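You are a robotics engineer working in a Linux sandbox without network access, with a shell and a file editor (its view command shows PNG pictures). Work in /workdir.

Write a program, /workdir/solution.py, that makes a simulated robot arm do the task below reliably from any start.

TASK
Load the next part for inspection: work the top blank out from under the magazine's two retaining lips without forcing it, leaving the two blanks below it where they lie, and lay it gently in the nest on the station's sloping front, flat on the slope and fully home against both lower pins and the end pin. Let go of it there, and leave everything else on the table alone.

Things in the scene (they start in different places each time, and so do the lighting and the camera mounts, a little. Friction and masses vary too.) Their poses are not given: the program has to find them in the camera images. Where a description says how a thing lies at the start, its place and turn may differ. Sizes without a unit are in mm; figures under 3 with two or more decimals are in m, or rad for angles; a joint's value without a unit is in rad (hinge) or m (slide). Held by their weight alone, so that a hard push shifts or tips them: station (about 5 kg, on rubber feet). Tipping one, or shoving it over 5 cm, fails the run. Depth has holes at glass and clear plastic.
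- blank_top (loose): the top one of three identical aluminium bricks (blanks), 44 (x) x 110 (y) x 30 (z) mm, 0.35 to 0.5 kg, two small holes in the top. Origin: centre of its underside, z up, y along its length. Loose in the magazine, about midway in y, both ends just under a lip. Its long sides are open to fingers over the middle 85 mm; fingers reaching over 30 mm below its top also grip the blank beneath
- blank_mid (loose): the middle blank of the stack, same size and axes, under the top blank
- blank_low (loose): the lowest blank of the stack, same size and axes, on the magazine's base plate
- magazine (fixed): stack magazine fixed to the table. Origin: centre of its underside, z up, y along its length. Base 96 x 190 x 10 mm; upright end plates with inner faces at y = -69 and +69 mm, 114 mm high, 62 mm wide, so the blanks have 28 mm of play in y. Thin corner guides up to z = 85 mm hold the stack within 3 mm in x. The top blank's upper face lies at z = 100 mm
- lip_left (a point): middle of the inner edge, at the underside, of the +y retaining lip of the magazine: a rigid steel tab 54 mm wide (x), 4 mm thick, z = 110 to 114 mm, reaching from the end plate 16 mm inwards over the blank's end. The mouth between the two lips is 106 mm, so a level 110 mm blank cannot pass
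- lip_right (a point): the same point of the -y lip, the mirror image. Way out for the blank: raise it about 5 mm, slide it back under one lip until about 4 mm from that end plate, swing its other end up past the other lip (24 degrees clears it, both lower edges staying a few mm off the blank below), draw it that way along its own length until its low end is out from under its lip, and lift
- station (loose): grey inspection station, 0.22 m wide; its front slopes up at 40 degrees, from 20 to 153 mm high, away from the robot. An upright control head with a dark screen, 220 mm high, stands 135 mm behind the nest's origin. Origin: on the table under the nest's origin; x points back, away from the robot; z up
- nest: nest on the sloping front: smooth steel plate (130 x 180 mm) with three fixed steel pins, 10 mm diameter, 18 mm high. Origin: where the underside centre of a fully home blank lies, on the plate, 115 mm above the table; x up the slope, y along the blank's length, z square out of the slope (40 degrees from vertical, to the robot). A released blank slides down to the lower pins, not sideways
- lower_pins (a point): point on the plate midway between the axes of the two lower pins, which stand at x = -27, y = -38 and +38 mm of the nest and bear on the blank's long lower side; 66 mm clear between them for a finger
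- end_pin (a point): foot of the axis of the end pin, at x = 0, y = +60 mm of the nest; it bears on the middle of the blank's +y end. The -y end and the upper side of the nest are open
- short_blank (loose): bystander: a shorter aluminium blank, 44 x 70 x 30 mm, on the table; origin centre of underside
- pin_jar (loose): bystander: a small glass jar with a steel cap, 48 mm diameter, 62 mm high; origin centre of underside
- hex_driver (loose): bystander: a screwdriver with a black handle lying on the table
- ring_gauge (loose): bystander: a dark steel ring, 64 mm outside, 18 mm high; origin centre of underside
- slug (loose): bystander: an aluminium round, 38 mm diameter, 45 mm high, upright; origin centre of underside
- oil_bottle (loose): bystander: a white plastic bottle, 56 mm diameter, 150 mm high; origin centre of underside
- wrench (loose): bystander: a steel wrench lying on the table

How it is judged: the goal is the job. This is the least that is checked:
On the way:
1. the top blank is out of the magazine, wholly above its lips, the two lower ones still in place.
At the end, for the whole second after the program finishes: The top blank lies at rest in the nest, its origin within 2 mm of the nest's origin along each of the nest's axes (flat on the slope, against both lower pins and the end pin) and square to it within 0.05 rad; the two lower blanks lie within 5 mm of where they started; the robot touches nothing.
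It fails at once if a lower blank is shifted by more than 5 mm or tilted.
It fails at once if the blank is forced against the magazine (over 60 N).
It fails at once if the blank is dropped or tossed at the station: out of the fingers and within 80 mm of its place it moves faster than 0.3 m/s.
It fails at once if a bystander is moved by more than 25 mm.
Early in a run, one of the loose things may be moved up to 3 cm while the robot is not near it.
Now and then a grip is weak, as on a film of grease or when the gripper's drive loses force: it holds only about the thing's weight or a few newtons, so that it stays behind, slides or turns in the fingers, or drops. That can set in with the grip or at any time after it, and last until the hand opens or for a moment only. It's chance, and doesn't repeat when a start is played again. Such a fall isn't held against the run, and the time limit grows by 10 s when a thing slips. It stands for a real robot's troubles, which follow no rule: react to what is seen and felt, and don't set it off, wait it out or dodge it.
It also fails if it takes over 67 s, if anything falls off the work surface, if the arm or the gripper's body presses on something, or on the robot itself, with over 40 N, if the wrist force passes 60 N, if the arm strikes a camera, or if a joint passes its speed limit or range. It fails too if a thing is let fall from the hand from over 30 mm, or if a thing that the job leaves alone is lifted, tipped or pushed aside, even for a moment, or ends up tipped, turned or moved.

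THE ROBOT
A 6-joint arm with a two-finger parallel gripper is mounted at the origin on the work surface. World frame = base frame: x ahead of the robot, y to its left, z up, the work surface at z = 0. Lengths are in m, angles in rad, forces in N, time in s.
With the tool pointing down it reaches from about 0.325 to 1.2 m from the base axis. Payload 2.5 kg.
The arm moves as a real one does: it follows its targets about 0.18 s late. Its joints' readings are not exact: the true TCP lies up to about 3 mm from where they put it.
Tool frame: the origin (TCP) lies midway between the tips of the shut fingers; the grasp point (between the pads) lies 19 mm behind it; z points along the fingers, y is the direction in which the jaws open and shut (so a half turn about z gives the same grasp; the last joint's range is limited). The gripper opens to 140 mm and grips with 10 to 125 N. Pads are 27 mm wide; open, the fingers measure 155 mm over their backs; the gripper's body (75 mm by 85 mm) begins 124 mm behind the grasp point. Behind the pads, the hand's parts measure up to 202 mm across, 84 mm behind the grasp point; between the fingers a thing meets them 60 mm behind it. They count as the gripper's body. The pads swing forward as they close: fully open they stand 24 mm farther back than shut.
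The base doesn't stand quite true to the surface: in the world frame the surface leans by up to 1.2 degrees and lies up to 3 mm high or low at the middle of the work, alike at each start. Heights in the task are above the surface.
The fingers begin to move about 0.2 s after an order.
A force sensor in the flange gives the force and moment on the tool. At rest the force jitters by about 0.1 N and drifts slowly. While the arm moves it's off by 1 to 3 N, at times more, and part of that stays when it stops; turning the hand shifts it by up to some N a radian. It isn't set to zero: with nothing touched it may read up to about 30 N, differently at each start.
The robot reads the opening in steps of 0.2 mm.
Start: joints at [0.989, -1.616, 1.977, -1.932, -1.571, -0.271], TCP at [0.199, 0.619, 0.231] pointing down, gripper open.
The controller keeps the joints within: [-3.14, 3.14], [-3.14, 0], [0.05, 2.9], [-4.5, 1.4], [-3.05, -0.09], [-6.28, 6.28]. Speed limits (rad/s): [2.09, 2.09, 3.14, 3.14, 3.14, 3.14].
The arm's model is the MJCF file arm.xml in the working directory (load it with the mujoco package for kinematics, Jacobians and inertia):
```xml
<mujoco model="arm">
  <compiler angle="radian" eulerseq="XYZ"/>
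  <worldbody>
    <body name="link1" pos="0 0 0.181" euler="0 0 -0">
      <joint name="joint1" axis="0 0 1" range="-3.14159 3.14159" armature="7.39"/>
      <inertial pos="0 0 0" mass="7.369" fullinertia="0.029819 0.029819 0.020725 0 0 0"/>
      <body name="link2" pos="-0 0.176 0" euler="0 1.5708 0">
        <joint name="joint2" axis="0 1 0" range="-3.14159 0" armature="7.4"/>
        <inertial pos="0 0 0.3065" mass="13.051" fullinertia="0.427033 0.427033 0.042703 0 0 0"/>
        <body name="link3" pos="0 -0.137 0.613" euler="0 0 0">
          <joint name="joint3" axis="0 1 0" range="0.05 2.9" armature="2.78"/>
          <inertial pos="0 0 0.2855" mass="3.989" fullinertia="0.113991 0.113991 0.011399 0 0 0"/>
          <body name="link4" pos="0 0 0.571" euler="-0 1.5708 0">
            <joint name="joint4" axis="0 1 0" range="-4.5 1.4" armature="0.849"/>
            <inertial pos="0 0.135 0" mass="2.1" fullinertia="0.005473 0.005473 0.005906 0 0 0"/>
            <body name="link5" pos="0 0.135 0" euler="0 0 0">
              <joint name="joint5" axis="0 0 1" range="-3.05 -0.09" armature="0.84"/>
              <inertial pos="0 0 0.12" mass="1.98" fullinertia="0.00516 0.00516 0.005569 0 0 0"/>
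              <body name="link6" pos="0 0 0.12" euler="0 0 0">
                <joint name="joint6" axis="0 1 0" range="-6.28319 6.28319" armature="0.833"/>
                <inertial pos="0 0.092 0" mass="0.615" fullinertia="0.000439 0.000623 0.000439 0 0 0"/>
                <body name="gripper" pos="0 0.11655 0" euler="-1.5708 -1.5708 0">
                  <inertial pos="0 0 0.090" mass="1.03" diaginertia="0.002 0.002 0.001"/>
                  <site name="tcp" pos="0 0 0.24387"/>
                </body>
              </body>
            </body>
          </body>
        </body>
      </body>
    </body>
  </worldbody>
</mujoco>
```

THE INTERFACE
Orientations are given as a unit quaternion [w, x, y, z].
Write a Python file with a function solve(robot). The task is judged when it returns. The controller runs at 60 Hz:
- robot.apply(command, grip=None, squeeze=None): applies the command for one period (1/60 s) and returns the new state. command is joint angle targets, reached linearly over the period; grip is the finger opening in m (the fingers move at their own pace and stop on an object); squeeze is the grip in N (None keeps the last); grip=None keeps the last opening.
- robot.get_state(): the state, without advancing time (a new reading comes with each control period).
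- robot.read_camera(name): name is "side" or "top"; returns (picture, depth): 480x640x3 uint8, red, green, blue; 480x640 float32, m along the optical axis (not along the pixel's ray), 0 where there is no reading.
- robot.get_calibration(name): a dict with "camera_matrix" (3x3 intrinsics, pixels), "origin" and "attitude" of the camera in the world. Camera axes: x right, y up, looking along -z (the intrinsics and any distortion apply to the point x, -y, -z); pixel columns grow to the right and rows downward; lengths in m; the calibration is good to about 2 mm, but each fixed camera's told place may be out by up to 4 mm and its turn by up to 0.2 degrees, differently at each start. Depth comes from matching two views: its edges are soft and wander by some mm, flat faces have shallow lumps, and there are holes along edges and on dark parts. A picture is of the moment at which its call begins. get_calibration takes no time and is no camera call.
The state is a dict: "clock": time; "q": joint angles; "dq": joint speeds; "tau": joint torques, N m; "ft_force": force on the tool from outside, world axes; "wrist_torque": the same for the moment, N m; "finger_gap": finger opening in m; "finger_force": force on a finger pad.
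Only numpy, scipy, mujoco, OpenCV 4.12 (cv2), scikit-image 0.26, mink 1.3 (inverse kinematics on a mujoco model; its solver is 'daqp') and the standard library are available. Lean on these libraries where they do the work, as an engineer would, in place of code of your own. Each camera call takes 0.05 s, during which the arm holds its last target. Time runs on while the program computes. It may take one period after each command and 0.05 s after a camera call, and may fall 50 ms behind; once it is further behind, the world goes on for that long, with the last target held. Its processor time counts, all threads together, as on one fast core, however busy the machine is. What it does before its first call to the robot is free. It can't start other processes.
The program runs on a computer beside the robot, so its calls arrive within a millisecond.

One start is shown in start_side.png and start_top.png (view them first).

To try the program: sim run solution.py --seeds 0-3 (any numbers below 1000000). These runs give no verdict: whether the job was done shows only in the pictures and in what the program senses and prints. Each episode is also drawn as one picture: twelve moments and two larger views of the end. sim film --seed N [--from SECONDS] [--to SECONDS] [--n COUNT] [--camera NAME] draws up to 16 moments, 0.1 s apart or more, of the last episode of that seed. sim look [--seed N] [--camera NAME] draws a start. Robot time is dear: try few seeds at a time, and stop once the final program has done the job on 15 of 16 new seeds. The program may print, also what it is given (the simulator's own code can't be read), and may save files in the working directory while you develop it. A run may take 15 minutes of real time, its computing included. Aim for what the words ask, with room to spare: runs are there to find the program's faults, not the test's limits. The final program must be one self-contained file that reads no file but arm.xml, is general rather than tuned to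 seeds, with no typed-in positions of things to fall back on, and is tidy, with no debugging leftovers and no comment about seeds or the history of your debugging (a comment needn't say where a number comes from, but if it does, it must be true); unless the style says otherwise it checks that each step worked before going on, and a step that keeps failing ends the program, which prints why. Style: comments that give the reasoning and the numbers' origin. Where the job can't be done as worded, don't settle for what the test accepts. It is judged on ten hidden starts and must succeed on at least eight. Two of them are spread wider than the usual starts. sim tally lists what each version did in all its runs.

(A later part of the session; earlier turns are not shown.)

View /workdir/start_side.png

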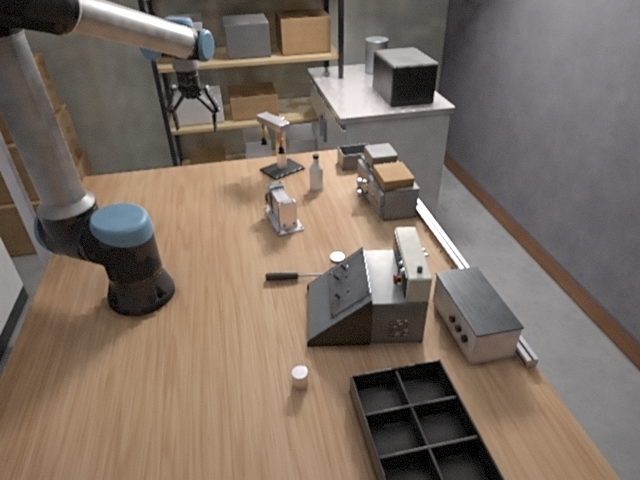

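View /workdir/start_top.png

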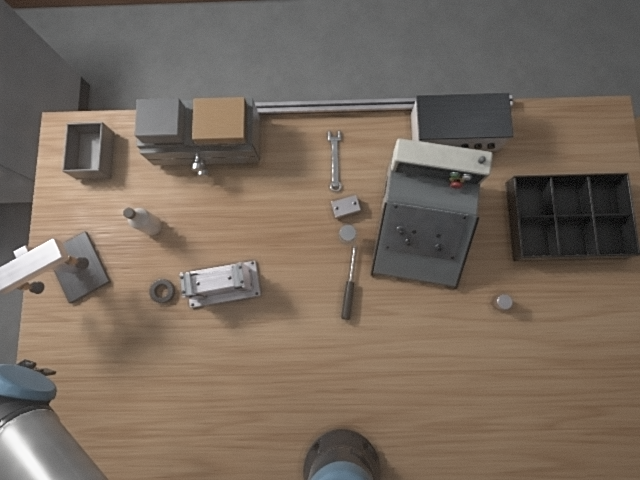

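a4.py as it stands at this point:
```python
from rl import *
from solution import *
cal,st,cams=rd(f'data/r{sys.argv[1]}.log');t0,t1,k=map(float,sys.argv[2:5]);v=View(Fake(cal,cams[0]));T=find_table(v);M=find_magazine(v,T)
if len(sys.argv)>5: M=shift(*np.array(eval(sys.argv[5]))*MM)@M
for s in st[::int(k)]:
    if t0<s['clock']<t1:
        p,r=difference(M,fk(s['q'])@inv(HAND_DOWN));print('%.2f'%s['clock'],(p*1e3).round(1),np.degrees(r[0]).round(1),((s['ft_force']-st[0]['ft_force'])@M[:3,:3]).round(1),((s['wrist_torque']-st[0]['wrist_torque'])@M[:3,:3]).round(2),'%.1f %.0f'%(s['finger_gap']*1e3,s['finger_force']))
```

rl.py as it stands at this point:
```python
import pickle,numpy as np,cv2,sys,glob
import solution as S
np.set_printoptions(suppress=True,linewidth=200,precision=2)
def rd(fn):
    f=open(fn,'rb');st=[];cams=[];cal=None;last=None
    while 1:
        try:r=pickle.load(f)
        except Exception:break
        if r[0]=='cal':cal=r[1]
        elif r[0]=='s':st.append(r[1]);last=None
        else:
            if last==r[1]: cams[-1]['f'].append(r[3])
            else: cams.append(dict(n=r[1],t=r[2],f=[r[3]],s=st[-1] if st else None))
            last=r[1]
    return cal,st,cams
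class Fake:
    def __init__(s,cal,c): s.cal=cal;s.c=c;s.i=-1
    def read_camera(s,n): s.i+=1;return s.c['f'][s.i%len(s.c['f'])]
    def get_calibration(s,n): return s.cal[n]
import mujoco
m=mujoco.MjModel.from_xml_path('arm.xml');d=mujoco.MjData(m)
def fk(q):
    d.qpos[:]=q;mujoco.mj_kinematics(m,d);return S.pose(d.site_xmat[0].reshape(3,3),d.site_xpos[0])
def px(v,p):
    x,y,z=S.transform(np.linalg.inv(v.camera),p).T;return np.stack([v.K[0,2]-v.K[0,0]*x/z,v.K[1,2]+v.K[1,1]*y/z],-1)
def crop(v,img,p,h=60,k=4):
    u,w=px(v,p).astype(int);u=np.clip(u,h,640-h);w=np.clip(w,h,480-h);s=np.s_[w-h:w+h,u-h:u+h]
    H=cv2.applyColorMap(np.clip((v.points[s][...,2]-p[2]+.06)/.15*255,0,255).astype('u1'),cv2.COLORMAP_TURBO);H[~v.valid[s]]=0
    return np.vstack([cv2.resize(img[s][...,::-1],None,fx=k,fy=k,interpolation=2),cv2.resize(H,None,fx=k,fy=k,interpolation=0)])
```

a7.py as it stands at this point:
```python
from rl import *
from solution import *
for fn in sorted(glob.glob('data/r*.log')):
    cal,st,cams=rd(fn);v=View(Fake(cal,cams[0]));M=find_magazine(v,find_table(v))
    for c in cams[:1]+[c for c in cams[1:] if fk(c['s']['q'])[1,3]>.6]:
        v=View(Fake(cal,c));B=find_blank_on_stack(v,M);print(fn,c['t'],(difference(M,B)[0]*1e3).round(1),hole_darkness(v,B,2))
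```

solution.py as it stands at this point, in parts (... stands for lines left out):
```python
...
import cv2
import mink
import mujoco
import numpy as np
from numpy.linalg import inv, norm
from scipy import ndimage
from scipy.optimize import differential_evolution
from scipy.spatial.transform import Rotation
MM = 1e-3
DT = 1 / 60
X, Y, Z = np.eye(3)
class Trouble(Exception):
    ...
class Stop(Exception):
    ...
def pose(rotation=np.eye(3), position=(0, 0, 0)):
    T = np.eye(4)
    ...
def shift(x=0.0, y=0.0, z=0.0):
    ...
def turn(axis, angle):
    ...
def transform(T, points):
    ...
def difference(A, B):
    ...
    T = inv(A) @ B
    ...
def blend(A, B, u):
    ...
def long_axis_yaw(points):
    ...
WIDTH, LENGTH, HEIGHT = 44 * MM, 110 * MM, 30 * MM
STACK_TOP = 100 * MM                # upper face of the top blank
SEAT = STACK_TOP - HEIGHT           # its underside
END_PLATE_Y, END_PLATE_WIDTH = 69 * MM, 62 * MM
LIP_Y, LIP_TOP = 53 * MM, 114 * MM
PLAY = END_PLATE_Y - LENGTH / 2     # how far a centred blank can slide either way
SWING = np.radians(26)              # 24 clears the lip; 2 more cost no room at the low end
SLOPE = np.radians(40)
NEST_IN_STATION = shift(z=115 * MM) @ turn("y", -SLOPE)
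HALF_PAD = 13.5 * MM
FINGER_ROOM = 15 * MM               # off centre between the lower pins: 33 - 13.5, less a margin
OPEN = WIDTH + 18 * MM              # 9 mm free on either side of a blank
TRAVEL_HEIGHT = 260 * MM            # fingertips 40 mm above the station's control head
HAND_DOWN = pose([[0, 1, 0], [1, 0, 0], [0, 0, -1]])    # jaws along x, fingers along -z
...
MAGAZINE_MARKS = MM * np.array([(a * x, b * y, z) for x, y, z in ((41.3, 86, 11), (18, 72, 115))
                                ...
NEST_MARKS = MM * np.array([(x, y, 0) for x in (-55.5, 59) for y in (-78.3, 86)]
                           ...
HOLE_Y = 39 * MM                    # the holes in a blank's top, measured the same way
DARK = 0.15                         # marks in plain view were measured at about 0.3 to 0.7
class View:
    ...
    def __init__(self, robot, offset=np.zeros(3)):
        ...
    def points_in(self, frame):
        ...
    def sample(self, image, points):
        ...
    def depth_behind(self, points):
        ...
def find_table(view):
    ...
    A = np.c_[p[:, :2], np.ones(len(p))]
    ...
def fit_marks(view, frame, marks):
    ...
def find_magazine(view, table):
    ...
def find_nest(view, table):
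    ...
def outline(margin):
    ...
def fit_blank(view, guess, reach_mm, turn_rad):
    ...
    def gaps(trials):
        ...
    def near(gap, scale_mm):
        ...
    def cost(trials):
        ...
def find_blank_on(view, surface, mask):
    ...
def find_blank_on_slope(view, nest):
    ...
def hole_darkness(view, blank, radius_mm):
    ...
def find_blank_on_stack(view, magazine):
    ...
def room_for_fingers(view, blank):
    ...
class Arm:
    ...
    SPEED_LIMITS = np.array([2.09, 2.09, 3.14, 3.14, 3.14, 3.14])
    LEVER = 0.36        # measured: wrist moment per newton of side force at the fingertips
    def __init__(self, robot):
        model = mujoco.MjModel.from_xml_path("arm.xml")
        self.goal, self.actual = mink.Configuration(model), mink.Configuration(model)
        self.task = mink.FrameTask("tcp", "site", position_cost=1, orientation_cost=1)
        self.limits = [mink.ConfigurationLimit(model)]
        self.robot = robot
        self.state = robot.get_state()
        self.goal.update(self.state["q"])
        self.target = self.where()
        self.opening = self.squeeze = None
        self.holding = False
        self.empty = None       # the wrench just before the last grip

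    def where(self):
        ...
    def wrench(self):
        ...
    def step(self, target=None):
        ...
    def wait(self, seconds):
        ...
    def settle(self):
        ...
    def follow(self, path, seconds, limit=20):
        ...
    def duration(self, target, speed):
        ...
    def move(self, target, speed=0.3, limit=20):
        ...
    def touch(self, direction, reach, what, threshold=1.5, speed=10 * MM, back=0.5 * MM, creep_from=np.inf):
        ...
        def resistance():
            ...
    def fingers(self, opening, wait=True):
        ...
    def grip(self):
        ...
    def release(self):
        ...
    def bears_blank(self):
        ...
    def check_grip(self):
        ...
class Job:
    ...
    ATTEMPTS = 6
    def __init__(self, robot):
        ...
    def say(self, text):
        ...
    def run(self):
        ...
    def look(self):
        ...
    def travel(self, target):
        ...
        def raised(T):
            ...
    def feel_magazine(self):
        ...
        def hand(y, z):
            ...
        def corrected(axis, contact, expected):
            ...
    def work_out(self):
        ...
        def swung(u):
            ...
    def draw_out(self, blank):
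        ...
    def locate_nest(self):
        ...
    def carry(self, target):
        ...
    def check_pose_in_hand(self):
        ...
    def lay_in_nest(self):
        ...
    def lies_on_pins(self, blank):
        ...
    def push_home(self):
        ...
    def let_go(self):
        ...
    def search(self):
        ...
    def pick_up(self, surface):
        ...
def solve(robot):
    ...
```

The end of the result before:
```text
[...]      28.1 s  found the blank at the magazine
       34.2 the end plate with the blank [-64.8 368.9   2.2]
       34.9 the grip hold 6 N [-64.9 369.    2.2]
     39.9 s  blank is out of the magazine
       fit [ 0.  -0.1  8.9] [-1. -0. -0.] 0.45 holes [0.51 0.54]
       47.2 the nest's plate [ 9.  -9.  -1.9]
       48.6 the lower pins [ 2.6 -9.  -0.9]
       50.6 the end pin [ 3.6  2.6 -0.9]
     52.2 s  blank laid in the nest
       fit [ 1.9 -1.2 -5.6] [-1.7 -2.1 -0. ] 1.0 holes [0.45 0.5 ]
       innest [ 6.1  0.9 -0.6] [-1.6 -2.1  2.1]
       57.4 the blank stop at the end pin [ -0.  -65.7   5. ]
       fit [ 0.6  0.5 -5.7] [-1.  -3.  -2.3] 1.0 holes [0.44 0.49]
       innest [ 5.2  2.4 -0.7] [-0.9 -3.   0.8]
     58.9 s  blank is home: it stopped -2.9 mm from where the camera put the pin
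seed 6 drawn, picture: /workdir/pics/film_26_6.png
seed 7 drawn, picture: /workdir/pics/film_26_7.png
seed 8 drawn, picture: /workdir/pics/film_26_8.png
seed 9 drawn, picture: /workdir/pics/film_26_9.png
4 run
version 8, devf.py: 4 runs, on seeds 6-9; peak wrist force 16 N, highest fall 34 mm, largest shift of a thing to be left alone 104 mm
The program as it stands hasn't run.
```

```bash
cd /workdir; python a4.py 7319 10.8 16.3 5 '[-9.9,-2.7,4.2]'| tr -s ' '; sim film --seed 8 --from 23.7 --to 24.9 --n 12 --camera side
```

View /workdir/pics/film_26_8.png

```text
10.82 [-0.1 1. 75.4] 0.0 [ 0.5 1.1 -0.1] [-0. 0.07 -0.08] 62.0 0
10.90 [-0. 1.1 75.1] 0.0 [0.4 1.1 0.1] [ 0.01 0.06 -0.07] 62.0 0
10.98 [-0. 1. 75.] 0.0 [ 0.4 0.8 -0.4] [ 0.01 0.05 -0.08] 62.0 0
11.07 [-0. 1. 75.] 0.0 [ 0.1 1.4 -0.2] [ 0.01 0.07 -0.09] 62.0 0
11.15 [-0. 1. 75.] 0.0 [0.2 1.2 0.1] [ 0.01 0.07 -0.07] 62.0 0
11.23 [-0. 1. 75.] 0.0 [0.2 1.2 0. ] [ 0.01 0.07 -0.08] 62.0 0
11.32 [-0. 1. 75.] -0.0 [0.2 1. 1.5] [-0.01 -0.37 -0.1 ] 43.8 2
11.40 [ 0.1 1. 75.1] -0.0 [0.7 1.1 2.3] [-0.01 -0.05 -0.07] 43.1 22
11.48 [ 0.1 1. 75.1] -0.0 [0.7 1. 1.3] [ 0.02 -0.03 -0.08] 43.1 22
11.57 [ 0.4 0.9 75.3] -0.0 [0.9 1.6 3.1] [ 0.1 -0.16 -0.09] 41.9 52
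11.65 [ 0.3 1. 75.2] -0.0 [1.2 1.1 1.8] [ 0.01 -0.2 -0.07] 42.9 26
11.73 [ 0.3 1. 75.2] -0.0 [1.6 1.2 1.6] [ 0.01 -0.18 -0.07] 42.9 24
11.82 [ 0.2 1. 75.2] -0.0 [ 1.1 1. -0.2] [-0.05 -0.18 -0.08] 42.9 24
11.90 [-0.1 1. 75.4] 0.0 [ 0.4 1. -2.3] [-0.02 -0.04 -0.06] 42.9 24
11.98 [-0.2 1.1 76.3] 0.0 [ 1. 1. -2.1] [ 0. -0.04 -0.08] 42.9 23
12.07 [-0.2 1. 77.5] 0.0 [ 0.3 0.9 -2.5] [ 0. 0.01 -0.07] 42.9 23
12.15 [-0.3 1.1 78.5] 0.0 [ 0. 1.6 -5.6] [ 0.02 0.11 -0.07] 41.9 50
12.23 [-0.4 1.1 79.1] 0.0 [ 0.3 0.8 -5.3] [ 0.02 0.06 -0.08] 41.9 50
12.32 [-0.4 1.1 79.4] 0.0 [ 0.4 1.5 -5.2] [ 0.01 0.07 -0.07] 41.9 50
12.40 [-0.4 1.1 79.5] 0.0 [ 0.5 1.1 -5. ] [ 0.01 0.06 -0.06] 41.9 50
12.48 [-0.4 1.2 79.6] 0.0 [ 0.1 1.5 -5.5] [ 0.02 0.06 -0.07] 41.9 50
12.57 [-0.4 1.2 79.6] 0.0 [ 0.2 1.1 -4.7] [ 0.01 0.08 -0.07] 41.9 50
12.65 [-0.4 1.2 79.6] 0.0 [ 0.2 0.9 -5.3] [-0. 0.05 -0.07] 41.9 50
12.73 [-0.4 1.6 79.6] 0.0 [ 0.3 0.5 -5.2] [-0.02 0.06 -0.07] 41.9 50
12.82 [-0.4 2.2 79.6] 0.0 [ 0.1 0.8 -5.2] [ 0. 0.06 -0.07] 41.9 50
12.90 [-0.4 3. 79.6] 0.0 [-0. 1. -4.5] [ 0.01 0.07 -0.07] 41.9 50
12.98 [-0.4 3.7 79.6] 0.0 [-0. 1. -4.7] [ 0. 0.06 -0.07] 41.9 50
13.07 [-0.4 4.6 79.6] 0.0 [ 0. 1.1 -4.8] [ 0.02 0.06 -0.07] 41.9 50
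13.15 [-0.4 5.4 79.6] 0.0 [-0.3 0.8 -4.9] [ 0.02 0.07 -0.08] 41.9 50
13.23 [-0.4 6.2 79.6] 0.0 [-0.1 0.4 -5. ] [ 0.03 0.07 -0.07] 41.9 50
13.32 [-0.4 7.1 79.6] 0.0 [-0. 0.5 -5.1] [ 0.02 0.06 -0.07] 41.9 50
13.40 [-0.4 7.9 79.6] 0.0 [-0.4 0.7 -5.2] [ 0.02 0.06 -0.07] 41.9 50
13.48 [-0.4 8.7 79.6] 0.0 [-0. 1.4 -5.4] [ 0.01 0.08 -0.08] 41.9 50
13.57 [-0.4 9.6 79.6] 0.0 [ 0.2 1. -5.3] [ 0.02 0.08 -0.07] 41.9 50
13.65 [-0.4 10.4 79.6] 0.0 [ 0.5 1.1 -5.2] [ 0.02 0.07 -0.08] 41.9 50
13.73 [-0.4 11.2 79.6] 0.0 [ 0.5 0.8 -5.2] [ 0.02 0.07 -0.07] 41.9 50
13.82 [-0.4 12.1 79.6] 0.0 [ 0.1 1.1 -5.3] [ 0.01 0.05 -0.07] 41.9 50
13.90 [-0.4 12.9 79.6] 0.0 [ 0.1 0.3 -5.3] [ 0.01 0.07 -0.08] 41.9 50
13.98 [-0.4 13.6 79.6] -0.0 [ 0.1 -5.1 -5. ] [-1.99 0.16 0.06] 41.9 50
14.07 [-0.4 13.5 79.7] -0.1 [-0.7 -5.4 -5.5] [-2.08 0.22 0.06] 41.9 50
14.15 [-0.4 13.4 79.6] -0.0 [-0.2 -0.9 -5. ] [-0.55 0.14 -0.03] 41.9 50
14.23 [-0.4 13.3 79.6] 0.0 [-0.1 0.6 -5.1] [ 0.01 0.06 -0.07] 41.9 50
14.32 [-0.4 13.2 79.6] 0.0 [ 0.2 1.1 -5.1] [ 0.02 0.07 -0.08] 41.9 50
14.40 [-0.4 13.2 79.6] 0.0 [ 0.3 0.7 -5.3] [ 0. 0.06 -0.07] 41.9 50
14.48 [-0.4 13.4 79.6] 0.0 [ 0.3 0.9 -4.9] [-0. 0.07 -0.08] 41.9 50
14.57 [-0.4 13.6 79.6] -0.0 [-0.2 -3.4 -5. ] [-1.42 0.2 0.03] 41.9 50
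14.65 [-0.4 13.7 79.7] -0.0 [-0.6 -8. -5.4] [-3.01 0.31 0.13] 41.9 50
14.73 [-0.4 12.9 79.6] -0.0 [ 0.4 1.3 -5.1] [ 0.09 0.08 -0.07] 41.9 50
14.82 [-0.4 11.3 79.6] 0.0 [ 0.1 0.8 -4.4] [-0.04 0.06 -0.07] 41.9 50
14.90 [-0.4 10.3 79.6] 0.0 [ 0.4 1. -4.5] [-0.03 0.06 -0.08] 41.9 50
14.98 [-0.4 10. 79.6] 0.0 [ 0.2 1.4 -5.1] [-0.01 0.08 -0.08] 41.9 50
15.07 [-0.4 9.8 79.6] 0.0 [ 0.2 1.3 -5. ] [ 0. 0.07 -0.08] 41.9 50
15.15 [-0.4 9.8 79.6] 0.0 [ 0.4 1.4 -4.8] [ 0. 0.07 -0.08] 41.9 50
15.23 [-0.4 9.7 79.6] 0.0 [ 0.2 1.1 -4.7] [ 0.01 0.07 -0.07] 41.9 50
15.32 [-0.4 9.7 79.5] 0.0 [ 0.2 1.1 -4.8] [ 0. 0.05 -0.08] 41.9 50
15.40 [-0.4 9.7 79.2] 0.0 [ 0.3 1.4 -4.9] [ 0. 0.07 -0.08] 41.9 50
15.48 [-0.4 9.7 78.8] 0.0 [ 0.2 1.3 -4.7] [ 0. 0.07 -0.08] 41.9 50
15.57 [-0.4 9.7 78.4] 0.0 [ 0.2 1.1 -5.2] [ 0.01 0.08 -0.07] 41.9 50
15.65 [-0.4 9.7 77.9] 0.0 [-0.2 1.2 -4.5] [ 0. 0.07 -0.07] 41.9 50
15.73 [-0.2 9.7 77.7] 0.0 [-0.5 1.5 1.4] [ 0.11 0.55 -0.08] 41.9 51
15.82 [-0.2 9.7 77.7] 0.0 [ 1.4 1.1 -0.5] [-0.04 -0.08 -0.07] 41.9 51
15.90 [-0.3 9.7 77.7] 0.0 [ 1.2 1. -0.9] [-0.06 -0.09 -0.06] 41.9 51
15.98 [-0.4 9.7 77.7] 0.0 [ 1.4 1.3 -0.7] [-0.06 -0.08 -0.06] 41.9 51
16.07 [-0.4 9.7 77.7] 0.0 [ 1.1 1. -0.8] [-0.05 -0.1 -0.07] 41.9 51
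16.15 [-0.4 9.7 77.7] 0.0 [ 0.7 1.1 -0.7] [-0.06 -0.11 -0.08] 41.9 51
16.23 [-0.6 9.8 77.5] 0.0 [ 0.6 1.1 -3.7] [-0.03 0.03 -0.07] 42.9 23
picture: /workdir/pics/part_1_8.png
```

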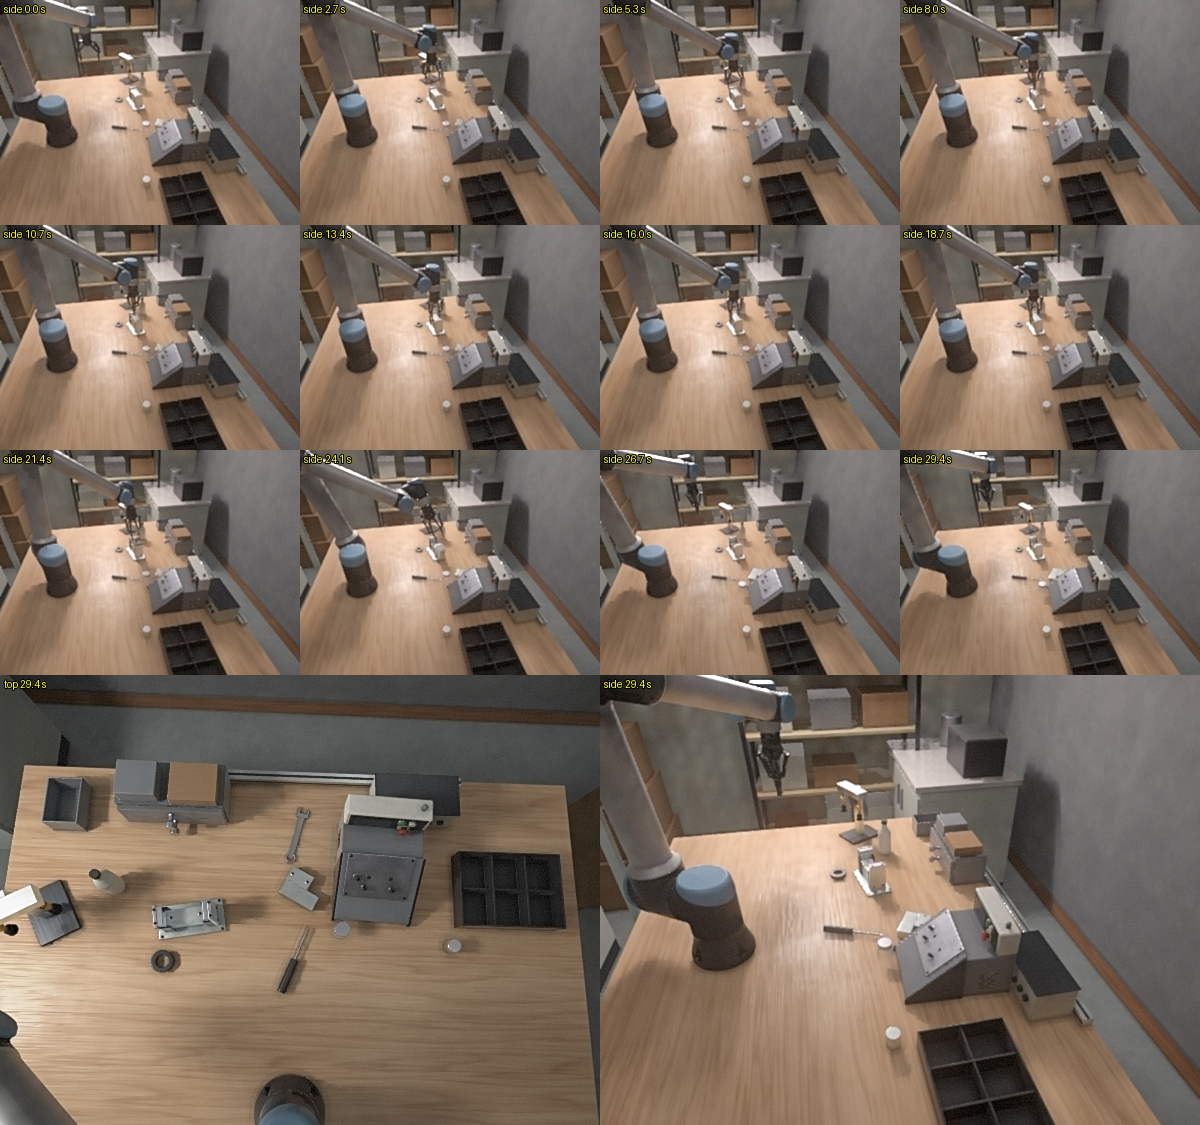

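```bash
cd /workdir; cat > stage.txt <<'E'

# development only: put the blank where a slip might leave it, to exercise the pick-up code
_S = {'3160': 'table', '6015': 'lips', '3473': 'prop', '6082': 'pin'}
_done = []
_ca, _dr = Job.carry, Job.draw_out
def _carry(s, target):
    k = _S.get(s.robot.name[6:10]); a = s.arm; M = s.magazine
    if _done or k == 'prop': return _ca(s, target)
    _done.append(1)
    if k == 'table':
        B = M @ shift(-.14, 0, 0) @ turn('z', .7); a.move(B @ shift(z=.16) @ s.grasp); a.move(B @ shift(z=.008) @ s.grasp, .15)
    if k == 'lips':
        a.move(M @ shift(z=.15) @ s.grasp); a.move(M @ shift(.004, 0, .119) @ turn('z', .1) @ s.grasp, .1)
    if k == 'pin':
        _ca(s, target); a.move(s.nest @ shift(.002, .012, .024) @ s.grasp, .1)
    raise Trouble('STAGED ' + k)
def _draw(s, b):
    if _done or _S.get(s.robot.name[6:10]) != 'prop': return _dr(s, b)
    _done.append(1); s.arm.move(b @ shift(y=-s.side * .03, z=-.008) @ s.grasp, .03); raise Trouble('STAGED prop')
Job.carry, Job.draw_out = _carry, _draw
E
cat solution.py wrap.txt stage.txt > devs.py; sim run devs.py --seeds 2-5; sim tally | tail -2
```

```text
seed 2: ran (58.58 s, 0.46 s of it while the program computed)
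  peaks (forces smoothed over 0.04 s; joint_speed as a share of its limit): {'wrist_N': 11.03, 'joint_speed': 0.58}
  printed:
    data/r3473.log
     11.2 s  magazine felt [-5.6 -0.5 -6. ] mm from where it was seen
     20.9 s  trouble: STAGED prop
       fit [ -3.    3.  -24.9] [-0.9  3.1 -1.2] 1.0 holes [0.6  0.42]
     26.5 s  found the blank at the magazine
       33.1 the end plate with the blank [-117.8  340.7   46.6]
       33.8 the grip hold 6 N [-117.8  340.7   46.6]
     38.9 s  blank is out of the magazine
       fit [0.  4.5 5.8] [ 1.6 -0.  -0. ] 0.44 holes [0.37 0.43]
       45.7 the nest's plate [ 9.  -9.  -0.5]
       47.4 the lower pins [ 0.3 -9.   0.5]
       49.1 the end pin [1.3 0.4 0.5]
     50.8 s  blank laid in the nest
       fit [ 1.  -0.5 -6.3] [0.  0.2 0.3] 1.0 holes [0.37 0.44]
       innest [ 3.8  1.  -1.3] [ 0.   0.2 -0.9]
       55.5 the blank stop at the end pin [  0.  -67.1   5. ]
       fit [ 0.1 -1.4 -6.8] [ 0.  -0.1 -1.3] 1.0 holes [0.34 0.43]
       innest [ 3.1  0.1 -1.8] [-0.  -0.1 -2.4]
     57.0 s  blank is home: it stopped -0.7 mm from where the camera put the pin
seed 3: ran (57.19 s, 0.71 s of it while the program computed)
  peaks (forces smoothed over 0.04 s; joint_speed as a share of its limit): {'wrist_N': 11.68, 'joint_speed': 0.6}
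  printed:
    data/r6082.log
     12.3 s  magazine felt [-3.3  3.4 -1.7] mm from where it was seen
     22.9 s  blank is out of the magazine
     26.2 s  trouble: STAGED pin
       28.0 anything under the blank [-3.6 12.  17.4]
       fit [  0.8  48.7 -27.2] [35.7 -0.7 -1.1] 0.38 holes [0.13 0.04]
       fit [ 0.5 -1.3 -4.9] [-0.7 -0.2  2.2] 1.0 holes [0.59 0.61]
     32.2 s  found the blank on the table
       innest [-291.2   23.2   94.3] [ 0.5 39.7  3.7]
       fit [0.  4.  7.7] [ 2.8  0.  -0. ] 0.5 holes [0.47 0.45]
       45.4 the nest's plate [ 9.  -9.  -0.8]
       46.8 the lower pins [ 1.7 -9.   0.2]
       48.1 the end pin [ 2.7 -2.9  0.2]
     49.8 s  blank laid in the nest
       fit [ 1.7 -0.  -5.8] [ 0.8 -1.6  0.5] 1.0 holes [0.38 0.16]
       innest [ 6.8  2.2 -0.8] [ 0.8 -1.6  3.9]
       54.1 the blank stop at the end pin [  0.  -70.4   2. ]
       fit [ 1.5 -2.4 -5.7] [ 0.3 -5.1 -0.3] 1.0 holes [0.42 0.38]
       innest [ 6.2 -0.7 -0.7] [ 0.4 -5.1  1.9]
     55.6 s  blank is home: it stopped 1.9 mm from where the camera put the pin
seed 4: ran (61.6 s, 0.7 s of it while the program computed)
  peaks (forces smoothed over 0.04 s; joint_speed as a share of its limit): {'wrist_N': 11.48, 'joint_speed': 0.68}
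  printed:
    data/r3160.log
     11.7 s  magazine felt [0.1 3.4 4.7] mm from where it was seen
     22.3 s  blank is out of the magazine
     25.7 s  trouble: STAGED table
       27.5 anything under the blank [-293.  -498.1   96.3]
       fit [ -2.2  48.2 -27.6] [33.  -0.2 -0.9] 0.39 holes [0.12 0.03]
       fit [-0.6 -0.6 -5.3] [ 1.5  0.9 -1.2] 1.0 holes [0.74 0.68]
     33.6 s  found the blank on the table
       innest [-294.9 -494.8   96.9] [14.8 39.8 37.4]
       fit [ 0.  -1.2  7.7] [-3.2 -0.   0. ] 0.44 holes [0.41 0.57]
       48.8 the nest's plate [ 9.  -9.   1.7]
       50.5 the lower pins [-0.9 -9.   2.7]
       52.1 the end pin [ 0.1 -0.4  2.7]
     53.8 s  blank laid in the nest
       fit [ 0.4 -0.2 -4.7] [-1.1 -1.5 -0.5] 1.0 holes [0.5  0.46]
       innest [ 3.8 -3.8  0.3] [-1.1 -1.5 -1. ]
       58.5 the blank stop at the end pin [  0.  -71.7   2. ]
       fit [ 2.2  2.6 -4.7] [-1.7 -1.4  1.1] 1.0 holes [0.5  0.49]
       innest [6.1 0.2 0.3] [-1.7 -1.4  0. ]
     60.0 s  blank is home: it stopped 3.2 mm from where the camera put the pin
seed 5: ran (56.86 s, 0.59 s of it while the program computed)
  peaks (forces smoothed over 0.04 s; joint_speed as a share of its limit): {'wrist_N': 10.57, 'joint_speed': 0.62}
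  printed:
    data/r6015.log
     12.0 s  magazine felt [-0.7 -0.2 -3.9] mm from where it was seen
     22.4 s  blank is out of the magazine
     24.6 s  trouble: STAGED lips
       26.0 anything under the blank [ -51.7 -323.3   42.5]
       fit [ 2.   1.4 18. ] [0.2 2.  8.5] 1.0 holes [0.54 0.68]
     30.9 s  found the blank at the magazine
       fit [ 0.  -0.3  6.9] [-0.2  0.  -0. ] 0.44 holes [0.22 0.69]
       44.1 the nest's plate [ 9.  -9.  -0.2]
       45.7 the lower pins [ 0.  -9.   0.8]
       47.5 the end pin [1.  1.  0.8]
     49.2 s  blank laid in the nest
       fit [-1.5 -1.  -6.3] [-1.6  2.2 -0.6] 1.0 holes [0.53 0.59]
       innest [ 1.7  0.6 -1.3] [-1.6  2.2  0.6]
       53.8 the blank stop at the end pin [  0.  -68.6   2. ]
       fit [-1.  -0.4 -6.1] [-1.2  2.8  0.3] 1.0 holes [0.53 0.6 ]
       innest [ 2.2  1.6 -1.1] [-1.2  2.7  1.9]
     55.3 s  blank is home: it stopped 0.1 mm from where the camera put the pin
seed 2 drawn, picture: /workdir/pics/film_30_2.png
seed 3 drawn, picture: /workdir/pics/film_30_3.png
seed 4 drawn, picture: /workdir/pics/film_30_4.png
seed 5 drawn, picture: /workdir/pics/film_30_5.png
4 run
version 9, devs.py: 4 runs, on seeds 2-5; peak wrist force 12 N, highest fall 28 mm, largest shift of a thing to be left alone 1 mm
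The program as it stands hasn't run.
```

```bash
cd /workdir; sed -i 's/mink.ConfigurationLimit(model)\]/mink.ConfigurationLimit(model, min_distance_from_limits=0.02)]/' solution.py; cat > a8.py <<'E'
from rl import *
from solution import *
class R:
    q=np.array([0.989,-1.616,1.977,-1.932,-1.571,-0.271])
    def get_state(s): return dict(q=s.q,ft_force=np.zeros(3),finger_gap=.1)
    def apply(s,q,**k): s.q=q;return s.get_state()
for x,y,yaw in((.555,.26,11),(.52,.2,20),(.5,.2,0),(.5,-.2,-20),(.48,.15,20),(.48,-.15,0),(.72,.35,-25)):
    a=Arm(R());N=shift(x,y)@turn('z',np.radians(yaw))@NEST_IN_STATION;o=[]
    for T in (N@shift(0,0,.055),N@shift(0,-.078,.08)):
        a.move(T@HAND_DOWN);o+=[a.state['q'],round(norm((a.where()-a.target)[:3,3])*1e3,1)]
    print(x,y,yaw,*o)
for fn in sorted(glob.glob('data/r*.log'))+[]:
    cal,st,cams=rd(fn);v=View(Fake(cal,cams[0]));T=find_table(v);M=find_magazine(v,T);N=find_nest(View(Fake(cal,cams[1])),T)
    print(M[:2,3],np.degrees(np.arctan2(M[1,0],M[0,0])).round(),N[:2,3],np.degrees(np.arctan2(N[1,0],N[0,0])).round())
E
python a8.py
```

```text
0.555 0.26 11 [ 0.12 -1.85  2.66 -3.08 -1.52 -1.63] 0.0 [-0.16 -2.04  2.7  -2.9  -1.35 -1.84] 0.0
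0.52 0.2 20 [-0.26 -2.14  2.76 -2.79 -1.19 -2.06] 0.0 [-0.56 -2.28  2.73 -2.5  -1.04 -2.35] 0.0
0.5 0.2 0 [ 0.11 -2.03  2.74 -2.98 -1.64 -1.49] 0.0 [-0.26 -2.36  2.79 -2.68 -1.4  -1.77] 0.0
0.5 -0.2 -20 [-1.11 -2.26  2.78 -2.64 -1.11 -2.2 ] 0.0 [-1.4  -2.35  2.73 -2.34 -0.98 -2.5 ] 0.0
0.48 0.15 20 [-0.58 -2.51  2.8  -2.33 -1.03 -2.36] 0.0 [-0.89 -2.55  2.73 -2.01 -0.92 -2.72] 0.0
0.48 -0.15 0 [-1.35 -2.45  2.74 -2.04 -0.89 -2.85] 0.0 [-1.47 -2.31  2.65 -2.   -0.88 -3.02] 0.0
0.72 0.35 -25 [ 0.5  -1.36  2.14 -2.81 -2.12 -0.76] 0.0 [ 0.45 -1.5   2.27 -2.83 -2.09 -0.82] 0.0
[ 0.52 -0.26] 11.0 [0.57 0.25] 10.0
[0.55 0.14] -14.0 [ 0.62 -0.2 ] -11.0
[ 0.5  -0.09] 12.0 [0.56 0.24] 1.0
[ 0.54 -0.17] 13.0 [0.58 0.21] 8.0
[0.52 0.3 ] 10.0 [ 0.62 -0.23] -4.0
[ 0.62 -0.11] 17.0 [0.58 0.23] -2.0
[0.57 0.16] 15.0 [ 0.6  -0.19] -3.0
[ 0.53 -0.29] -10.0 [0.58 0.25] 7.0
```

```bash
cd /workdir; sed -n '/^class Job/,$p' solution.py; sim run solution.py --seeds 100-107 | grep -v drawn; sim tally | tail -2
```

```text
class Job:
    """`self.next` is the step to take up from; it follows what is known of the blank."""

    ATTEMPTS = 6

    def __init__(self, robot):
        self.robot, self.arm = robot, Arm(robot)
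        self.out_of_view = self.arm.target      # at its start the arm hides nothing
        view = View(robot)
        self.table = find_table(view)
        self.first_heights = view.points_in(self.table)[..., 2]
        self.magazine = find_magazine(view, self.table)
        first_nest = find_nest(view, self.table)
        if self.magazine is None or first_nest is None:
            raise Stop("cannot see the magazine and the station")
        # The blank's low end goes away from the station, so that the hand leans away from it too.
        self.side = -np.copysign(1, difference(self.magazine, first_nest)[0][1])
        self.nest = None            # found afresh when it is needed
        self.offset = np.zeros(3)   # felt place less seen place
        self.blank = find_blank_on_stack(view, self.magazine)   # where it last lay
        self.grasp = None           # the TCP's pose in the held blank's frame
        self.pushes = 0
        self.next = self.feel_magazine

    def say(self, text):
        print(f"{self.arm.state['clock']:5.1f} s  {text}")

    def run(self):
        for _ in range(self.ATTEMPTS):
            try:
                while self.next is not None:
                    self.next()
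                return
            except Trouble as trouble:
                self.say(f"trouble: {trouble}")
                last = trouble
            self.let_go()
        raise Stop(f"{self.ATTEMPTS} attempts failed, the last because: {last}")

    def look(self):
        self.arm.settle()
        return View(self.robot, self.offset)

    def travel(self, target):
        """Bring the empty hand to `target`, over the top of everything if it is far."""
        def raised(T):
            return shift(z=max(0, TRAVEL_HEIGHT - transform(inv(self.table), T[:3, 3])[2])) @ T

        arm = self.arm
        if norm((target - arm.target)[:2, 3]) > 100 * MM:
            if norm(raised(arm.target) - arm.target) > 35 * MM:     # else it is above the head already
                arm.move(raised(arm.target))
            arm.move(raised(target), 0.4)
        arm.move(target)

    def feel_magazine(self):
        """Touch only the magazine and the stack's top, so that nothing loose is shifted."""
        arm, seen = self.arm, self.magazine
        felt = seen
        along_x, along_y, up = seen[:3, :3].T

        def hand(y, z):
            return felt @ shift(0, y, z) @ HAND_DOWN

        def corrected(axis, contact, expected):
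            return felt @ shift(*axis * (difference(felt, contact)[0] @ axis - expected))

        # Each touch starts 15 mm off; the camera's and the arm's errors can add up to about 11.
        room = 15 * MM
        # x: straddle an end plate. Opened this far, the tips stand some 9 mm behind the TCP.
        arm.fingers(END_PLATE_WIDTH + 2 * room, wait=False)
        self.travel(hand(END_PLATE_Y, LIP_TOP + 16 * MM))
        arm.move(hand(END_PLATE_Y, LIP_TOP - 25 * MM), 0.08, limit=12)
        felt = corrected(X, arm.touch(along_x, 2 * room, "the end plate", back=3 * MM), room)
        # z: the stack's top. Along the hand only the noisier force reading serves, hence 2.5 N.
        arm.move(hand(LIP_Y - HALF_PAD - room, STACK_TOP + room), 0.1)
        arm.fingers(0.0)
        felt = corrected(Z, arm.touch(-up, 2 * room, "the stack", threshold=2.5, back=5 * MM), STACK_TOP)
        # y: the inner edge of a lip.
        felt = corrected(Y, arm.touch(along_y, 2 * room, "the lip", back=3 * MM), LIP_Y - HALF_PAD)

        self.offset = (felt - seen)[:3, 3]
        self.magazine, self.table, self.blank = (shift(*self.offset) @ T for T in (seen, self.table, self.blank))
        self.say(f"magazine felt {np.round(self.offset / MM, 1)} mm from where it was seen")
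        self.next = self.work_out

    def work_out(self):
        """Take the blank that lies on the stack out from under the lips."""
        arm, M, side = self.arm, self.magazine, self.side
        up = M[:3, 2]
        y = np.clip(difference(M, self.blank)[0][1], -PLAY, PLAY)
        arm.fingers(OPEN, wait=False)
        self.travel(M @ shift(0, y, STACK_TOP + 5 * MM) @ HAND_DOWN)
        arm.fingers(OPEN)
        # The tips stop 5 mm short of the blank beneath; the lift halves the 10 mm under the lips.
        arm.move(M @ shift(0, y, SEAT + 5 * MM) @ HAND_DOWN, 0.08, limit=12)
        arm.grip()
        arm.move(shift(*up * 5 * MM) @ arm.target, 0.03, limit=12)
        arm.check_grip()

        # Touching the end plate tells where along the blank the fingers have it.
        self.blank = M @ shift(0, side * (PLAY - 4 * MM), SEAT)
        outwards = side * M[:3, 1]
        arm.touch(outwards, 2 * PLAY - side * y, "the end plate with the blank")
        # A grip that yields to little more than the blank's weight is better renewed here.
        contact = arm.touch(outwards, 2.5 * MM, "the grip hold 6 N", threshold=6, speed=6 * MM, back=4 * MM)
        grasp = self.grasp = inv(M @ shift(0, side * PLAY, SEAT + 5 * MM)) @ contact
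        arm.check_grip()
        if abs(grasp[1, 3]) > 8 * MM:   # a finger would later come too near a lower pin
            raise Trouble("the blank is held off its middle")

        def swung(u):
            # The low end's upper edge stays 4 mm from the end plate. The underside, which at
            # first overhangs the blank beneath, rises from it steadily, 2.5 to 5.5 mm: a blank
            # that has sunk in the fingers is lifted off that one, not ground into it.
            # This ends 2 mm under the near lip and some 10 mm above the far one.
            angle = SWING * u
            edge_y = END_PLATE_Y - 4 * MM - HEIGHT * np.sin(angle)
            edge_z = SEAT + (2.5 + 3 * u) * MM - max(0, edge_y - LENGTH / 2) * np.tan(angle)
            return M @ shift(0, side * edge_y, edge_z) @ turn("x", -side * angle) @ shift(y=-side * LENGTH / 2)

        # Coming down to the start of the swing shows whether the blank has sunk already.
        arm.move(swung(0) @ grasp, 0.008, limit=3)
        arm.check_grip()
        self.next = self.search
        arm.follow(lambda u: swung(u) @ grasp, 1.8, limit=6)
        self.draw_out(swung(1))
        self.say("blank is out of the magazine")
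        self.next = self.lay_in_nest

    def draw_out(self, blank):
        """Draw a tilted blank along its length until its low end is 8 mm clear of the lip; lift it."""
        arm, M = self.arm, self.magazine
        local = inv(M) @ blank
        low = -np.copysign(1, local[2, 1])
        _, edge_y, edge_z = transform(local, (0, low * LENGTH / 2, HEIGHT))
        if edge_z < LIP_TOP + 5 * MM:
            distance = max(0, low * edge_y - LIP_Y + 8 * MM) / local[1, 1]
            arm.move(blank @ shift(y=-low * distance) @ self.grasp, 0.03, limit=8)
        # 55 mm takes the lowest edge some 20 mm above the lips.
        arm.move(shift(*M[:3, 2] * 55 * MM) @ arm.target, 0.07, limit=8)

    def locate_nest(self):
        """Look for the station; if the arm hides it, stand the hand back and look again."""
        for retry in (False, True):
            if retry:
                away = 0.15 * self.side * self.magazine[:3, 1] + 0.1 * Z
                self.arm.move(shift(*away) @ self.arm.target)
            self.nest = find_nest(self.look(), self.table)
            if self.nest is not None:
                return
        raise Stop("cannot see the nest")

    def carry(self, target):
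        """Curve forward and up before crossing to the nest, to pass in front of the control head."""
        arm, start = self.arm, self.arm.target
        station = self.nest @ inv(NEST_IN_STATION)
        here, there = difference(station, start)[0], difference(station, target)[0]
        corner = blend(start, target, 0.5)
        corner[:3, 3] = transform(station, (min(here[0], there[0]), here[1], 220 * MM))
        arm.follow(lambda u: blend(blend(start, corner, u), blend(corner, target, u), u),
                   arm.duration(target, 0.2))

    def check_pose_in_hand(self):
        """Correct the grasp if the blank has slid or turned between the pads; say if it was seen."""
        expected = self.arm.target @ inv(self.grasp)
        blank, share = fit_blank(self.look(), expected @ shift(z=-8 * MM), (0, 30, 17), (0.8, 0, 0))
        if share < 0.25:    # the hand hides a good half of the face
            return False
        position, rotation = difference(expected, blank)
        if abs(position).max() > 5 * MM or norm(rotation) > np.radians(5):  # beyond the fit's own error
            self.say(f"blank has moved in the fingers by {np.round(position / MM)} mm, "
                     f"{np.degrees(rotation[0]):.0f} degrees")
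            self.grasp = inv(blank) @ self.arm.target
        return True

    def lay_in_nest(self):
        """Come down 9 mm clear of the pins, then feel for the plate, the lower pins and the end pin."""
        arm, self.next = self.arm, self.search
        if self.nest is None:
            self.locate_nest()
        N, room = self.nest, 9 * MM
        up_slope, to_end_pin, normal = N[:3, :3].T
        self.carry(N @ shift(room, -room, 50 * MM) @ self.grasp)
        # Start feeling above the 18 mm pins, with room for a slip, if the blank was not seen.
        height = 12 * MM if self.check_pose_in_hand() else 40 * MM

        # The lower finger must stay between the lower pins, however the blank is held.
        off_centre = self.grasp[1, 3]
        y = np.clip(-room, -FINGER_ROOM - off_centre, FINGER_ROOM - room - off_centre)
        if y > -3 * MM:
            raise Stop("the blank has slid too far in the fingers to go between the pins")
        arm.move(N @ shift(room, y, 45 * MM) @ self.grasp, 0.1)
        arm.move(N @ shift(room, y, height) @ self.grasp, 0.05, limit=8)

        # The arm is stiffest along the hand, so it creeps over the last mm to the plate.
        arm.touch(-normal, height + 6 * MM, "the nest's plate", threshold=2.5, speed=8 * MM,
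                  back=1 * MM, creep_from=height - 3 * MM)
        arm.touch(-up_slope, 2 * room, "the lower pins", speed=8 * MM, back=1 * MM)
        arm.touch(to_end_pin, 2 * room, "the end pin", speed=8 * MM, back=0.3 * MM)
        # Give back most of the 1 mm stand-offs: the blank has under 0.5 mm left to slide.
        arm.move(arm.target @ inv(self.grasp) @ shift(-0.5 * MM, 0, -0.7 * MM) @ self.grasp)
        arm.release()
        arm.move(arm.target @ shift(z=-40 * MM), 0.1)
        self.say("blank laid in the nest")
        self.next = self.push_home

    def lies_on_pins(self, blank):
        """Whether a seen blank is flat on the plate, on both lower pins and short of the end pin."""
        if blank is None:
            return False
        (x, y, z), rotation = difference(self.nest, blank)
        # The limits are the depth fit's errors; it sees the blank about 4 mm too far up the slope.
        return (abs(x - 4 * MM) < 8 * MM and -18 * MM < y < 6 * MM and abs(z) < 5 * MM
                and abs(rotation[[0, 2]]).max() < np.radians(7))

    def push_home(self):
        """Press the free blank against the end pin: proof of seating that does not rest on the grip."""
        arm, N, self.next = self.arm, self.nest, self.search
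        beside = -LENGTH / 2 - HALF_PAD     # the TCP's y when the pads' edge meets a home blank's end
        vantage = N @ shift(0, beside - 10 * MM, 80 * MM) @ HAND_DOWN
        arm.fingers(0.0, wait=False)
        self.travel(vantage)
        blank = find_blank_on_slope(self.look(), N)
        if not self.lies_on_pins(blank):
            raise Trouble("the blank is not lying on the lower pins")

        start = beside + min(0, difference(N, blank)[0][1]) - 9 * MM
        arm.move(N @ shift(0, start, 10 * MM) @ HAND_DOWN, 0.1, limit=10)
        # 5 N is more than the blank's friction can be, and a tenth of the station's weight.
        contact = arm.touch(N[:3, 1], beside - start + 8 * MM, "the blank stop at the end pin",
                            threshold=5, speed=6 * MM, back=5 * MM)
        short = beside - difference(N, contact)[0][1]
        arm.move(arm.target @ shift(z=-40 * MM), 0.15)
        arm.move(vantage, 0.15)

        blank = find_blank_on_slope(self.look(), N)
        if abs(short) < 7 * MM and self.lies_on_pins(blank) and abs(difference(N, blank)[0][1]) < 5 * MM:
            self.say(f"blank is home: it stopped {short / MM:.1f} mm from where the camera put the pin")
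            self.next = None
            return
        self.pushes += 1
        if self.pushes == 2:
            raise Stop("pushed the blank twice and cannot confirm that it is home")
        raise Trouble("the blank does not seem to be home")

    def let_go(self):
        """After trouble: put the blank down if it still hangs in the hand, open, and back off."""
        arm = self.arm
        try:
            if arm.holding and arm.bears_blank():
                arm.touch(-self.table[:3, 2], 40 * MM, "anything under the blank", threshold=2.5, speed=8 * MM)
        except Trouble as trouble:
            if arm.holding:     # opening now would drop it
                raise Stop(trouble) from None
        arm.release()
        if self.next != self.work_out:      # that step simply grips again
            # Backing off may relieve a jam, so the force may change by more than usual.
            arm.move(arm.target @ shift(z=-50 * MM), 0.1, limit=45)

    def search(self):
        """Take the arm out of the picture and find the blank: in the magazine, on the slope or on the table."""
        M = self.magazine
        self.travel(shift(z=30 * MM) @ self.out_of_view)
        view = self.look()
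        if self.nest is None:
            self.nest = find_nest(view, self.table)
        if self.nest is None:
            raise Stop("cannot see the nest")

        # From lying on the stack to lying on the lips; the blanks beneath are out of this range.
        blank, share = fit_blank(view, M @ shift(z=95 * MM), (15, 40, 30), (0.7, 0.1, 0.5))
        if share > 0.7:
            (_, y, z), (tilt, _, _) = difference(M, blank)
            if z < SEAT + 8 * MM:
                self.blank, self.next = find_blank_on_stack(view, M), self.work_out
            else:
                propped = z < LIP_TOP - 6 * MM      # its low end is still in line, between the guides
                self.blank = M @ shift(0, y, z) @ turn("x", tilt) if propped else blank
                self.next = lambda: self.pick_up(M)
            return self.say("found the blank at the magazine")

        self.blank = find_blank_on_slope(view, self.nest)
        surface, place = self.nest, "station"
        if self.blank is None:
            heights = view.points_in(self.table)[..., 2]
            new = (heights > 15 * MM) & (heights < 60 * MM) & (heights > self.first_heights + 12 * MM)
            self.blank = find_blank_on(view, self.table, new)
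            surface, place = self.table, "table"
        if self.blank is None:
            raise Stop("cannot find the blank lying anywhere")
        self.say(f"found the blank on the {place}")
        if hole_darkness(view, self.blank, 6).max() < DARK:
            raise Stop("the blank has fallen on its side or back, and this program cannot turn it over")
        if surface is self.table and not room_for_fingers(view, self.blank):
            raise Stop("the blank lies too close to something else to be gripped")
        self.next = self.push_home if self.lies_on_pins(self.blank) else lambda: self.pick_up(surface)

    def pick_up(self, surface):
        """Grip a fallen blank where it was seen, on the magazine, the nest or the table."""
        arm, blank, self.next = self.arm, self.blank, self.search
        y = difference(self.nest, blank)[0][1] if surface is self.nest else 0
        # Shallower than in the stack, as the pose is only seen; in the nest, between the pins.
        self.grasp = shift(0, np.clip(y, -FINGER_ROOM, FINGER_ROOM) - y, 8 * MM) @ HAND_DOWN
        arm.fingers(OPEN, wait=False)
        self.travel(blank @ shift(z=45 * MM) @ self.grasp)
        arm.move(blank @ self.grasp, 0.05, limit=10)
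        arm.grip()
        arm.move(shift(*surface[:3, 2] * 3 * MM) @ arm.target, 0.03, limit=25)
        if surface is self.magazine:
            self.draw_out(arm.target @ inv(self.grasp))
        else:   # clear of the pins, or of the tallest bystander (150 mm)
            lift = 45 * MM if surface is self.nest else 160 * MM
            arm.move(shift(*surface[:3, 2] * lift) @ arm.target, 0.15)
        self.next = self.lay_in_nest


def solve(robot):
    try:
        Job(robot).run()
    except (Stop, Trouble) as reason:
        print(f"Stopped: {reason}")
seed 100: ran (42.62 s, 0.47 s of it while the program computed)
  peaks (forces smoothed over 0.04 s; joint_speed as a share of its limit): {'wrist_N': 10.85, 'joint_speed': 0.65}
  printed:
     11.8 s  magazine felt [-0.7  4.6  0.7] mm from where it was seen
     22.1 s  blank is out of the magazine
     34.6 s  blank laid in the nest
     41.1 s  blank is home: it stopped -1.5 mm from where the camera put the pin
seed 101: ran (42.95 s, 0.45 s of it while the program computed)
  peaks (forces smoothed over 0.04 s; joint_speed as a share of its limit): {'wrist_N': 10.08, 'joint_speed': 0.63}
  printed:
     12.2 s  magazine felt [-2.7 -0.1 -3.2] mm from where it was seen
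     22.7 s  blank is out of the magazine
     35.4 s  blank laid in the nest
     41.4 s  blank is home: it stopped 1.1 mm from where the camera put the pin
seed 102: ran (42.03 s, 0.5 s of it while the program computed)
  peaks (forces smoothed over 0.04 s; joint_speed as a share of its limit): {'wrist_N': 10.39, 'joint_speed': 0.64}
  printed:
     10.3 s  magazine felt [-3.5 -5.2 -1.2] mm from where it was seen
     20.6 s  blank is out of the magazine
     33.7 s  blank laid in the nest
     40.5 s  blank is home: it stopped -4.1 mm from where the camera put the pin
seed 103: ran (46.79 s, 0.47 s of it while the program computed)
  peaks (forces smoothed over 0.04 s; joint_speed as a share of its limit): {'wrist_N': 10.26, 'joint_speed': 0.59}
  printed:
     10.8 s  magazine felt [-3.2 -6.2  1.8] mm from where it was seen
     16.6 s  trouble: did not feel the grip hold 6 N
     26.6 s  blank is out of the magazine
     39.4 s  blank laid in the nest
     45.2 s  blank is home: it stopped 1.8 mm from where the camera put the pin
seed 104: ran (42.12 s, 0.48 s of it while the program computed)
  peaks (forces smoothed over 0.04 s; joint_speed as a share of its limit): {'wrist_N': 10.01, 'joint_speed': 0.66}
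  printed:
     10.1 s  magazine felt [ 1.2 -3.4  6. ] mm from where it was seen
     20.4 s  blank is out of the magazine
     33.8 s  blank laid in the nest
     40.6 s  blank is home: it stopped -3.6 mm from where the camera put the pin
seed 105: ran (41.02 s, 0.45 s of it while the program computed)
  peaks (forces smoothed over 0.04 s; joint_speed as a share of its limit): {'wrist_N': 9.18, 'joint_speed': 0.61}
  printed:
     10.1 s  magazine felt [-8.4 -6.6 -2.4] mm from where it was seen
     20.4 s  blank is out of the magazine
     33.1 s  blank laid in the nest
     39.5 s  blank is home: it stopped -1.7 mm from where the camera put the pin
seed 106: ran (43.45 s, 0.53 s of it while the program computed)
  peaks (forces smoothed over 0.04 s; joint_speed as a share of its limit): {'wrist_N': 11.09, 'joint_speed': 0.59}
  printed:
     11.1 s  magazine felt [-1.   1.5 -2.2] mm from where it was seen
     21.8 s  blank is out of the magazine
     35.5 s  blank laid in the nest
     41.9 s  blank is home: it stopped -1.5 mm from where the camera put the pin
seed 107: ran (42.88 s, 0.48 s of it while the program computed)
  peaks (forces smoothed over 0.04 s; joint_speed as a share of its limit): {'wrist_N': 10.83, 'joint_speed': 0.71}
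  printed:
     10.8 s  magazine felt [-3.4  2.3  0.8] mm from where it was seen
     21.2 s  blank is out of the magazine
     34.8 s  blank laid in the nest
     41.3 s  blank is home: it stopped -2.5 mm from where the camera put the pin
8 run
version 9, devs.py: 4 runs, on seeds 2-5; peak wrist force 12 N, highest fall 28 mm, largest shift of a thing to be left alone 1 mm
version 10, solution.py as it stands: 8 runs, on seeds 100-107; peak wrist force 11 N, highest fall 0 mm, largest shift of a thing to be left alone 0 mm
```

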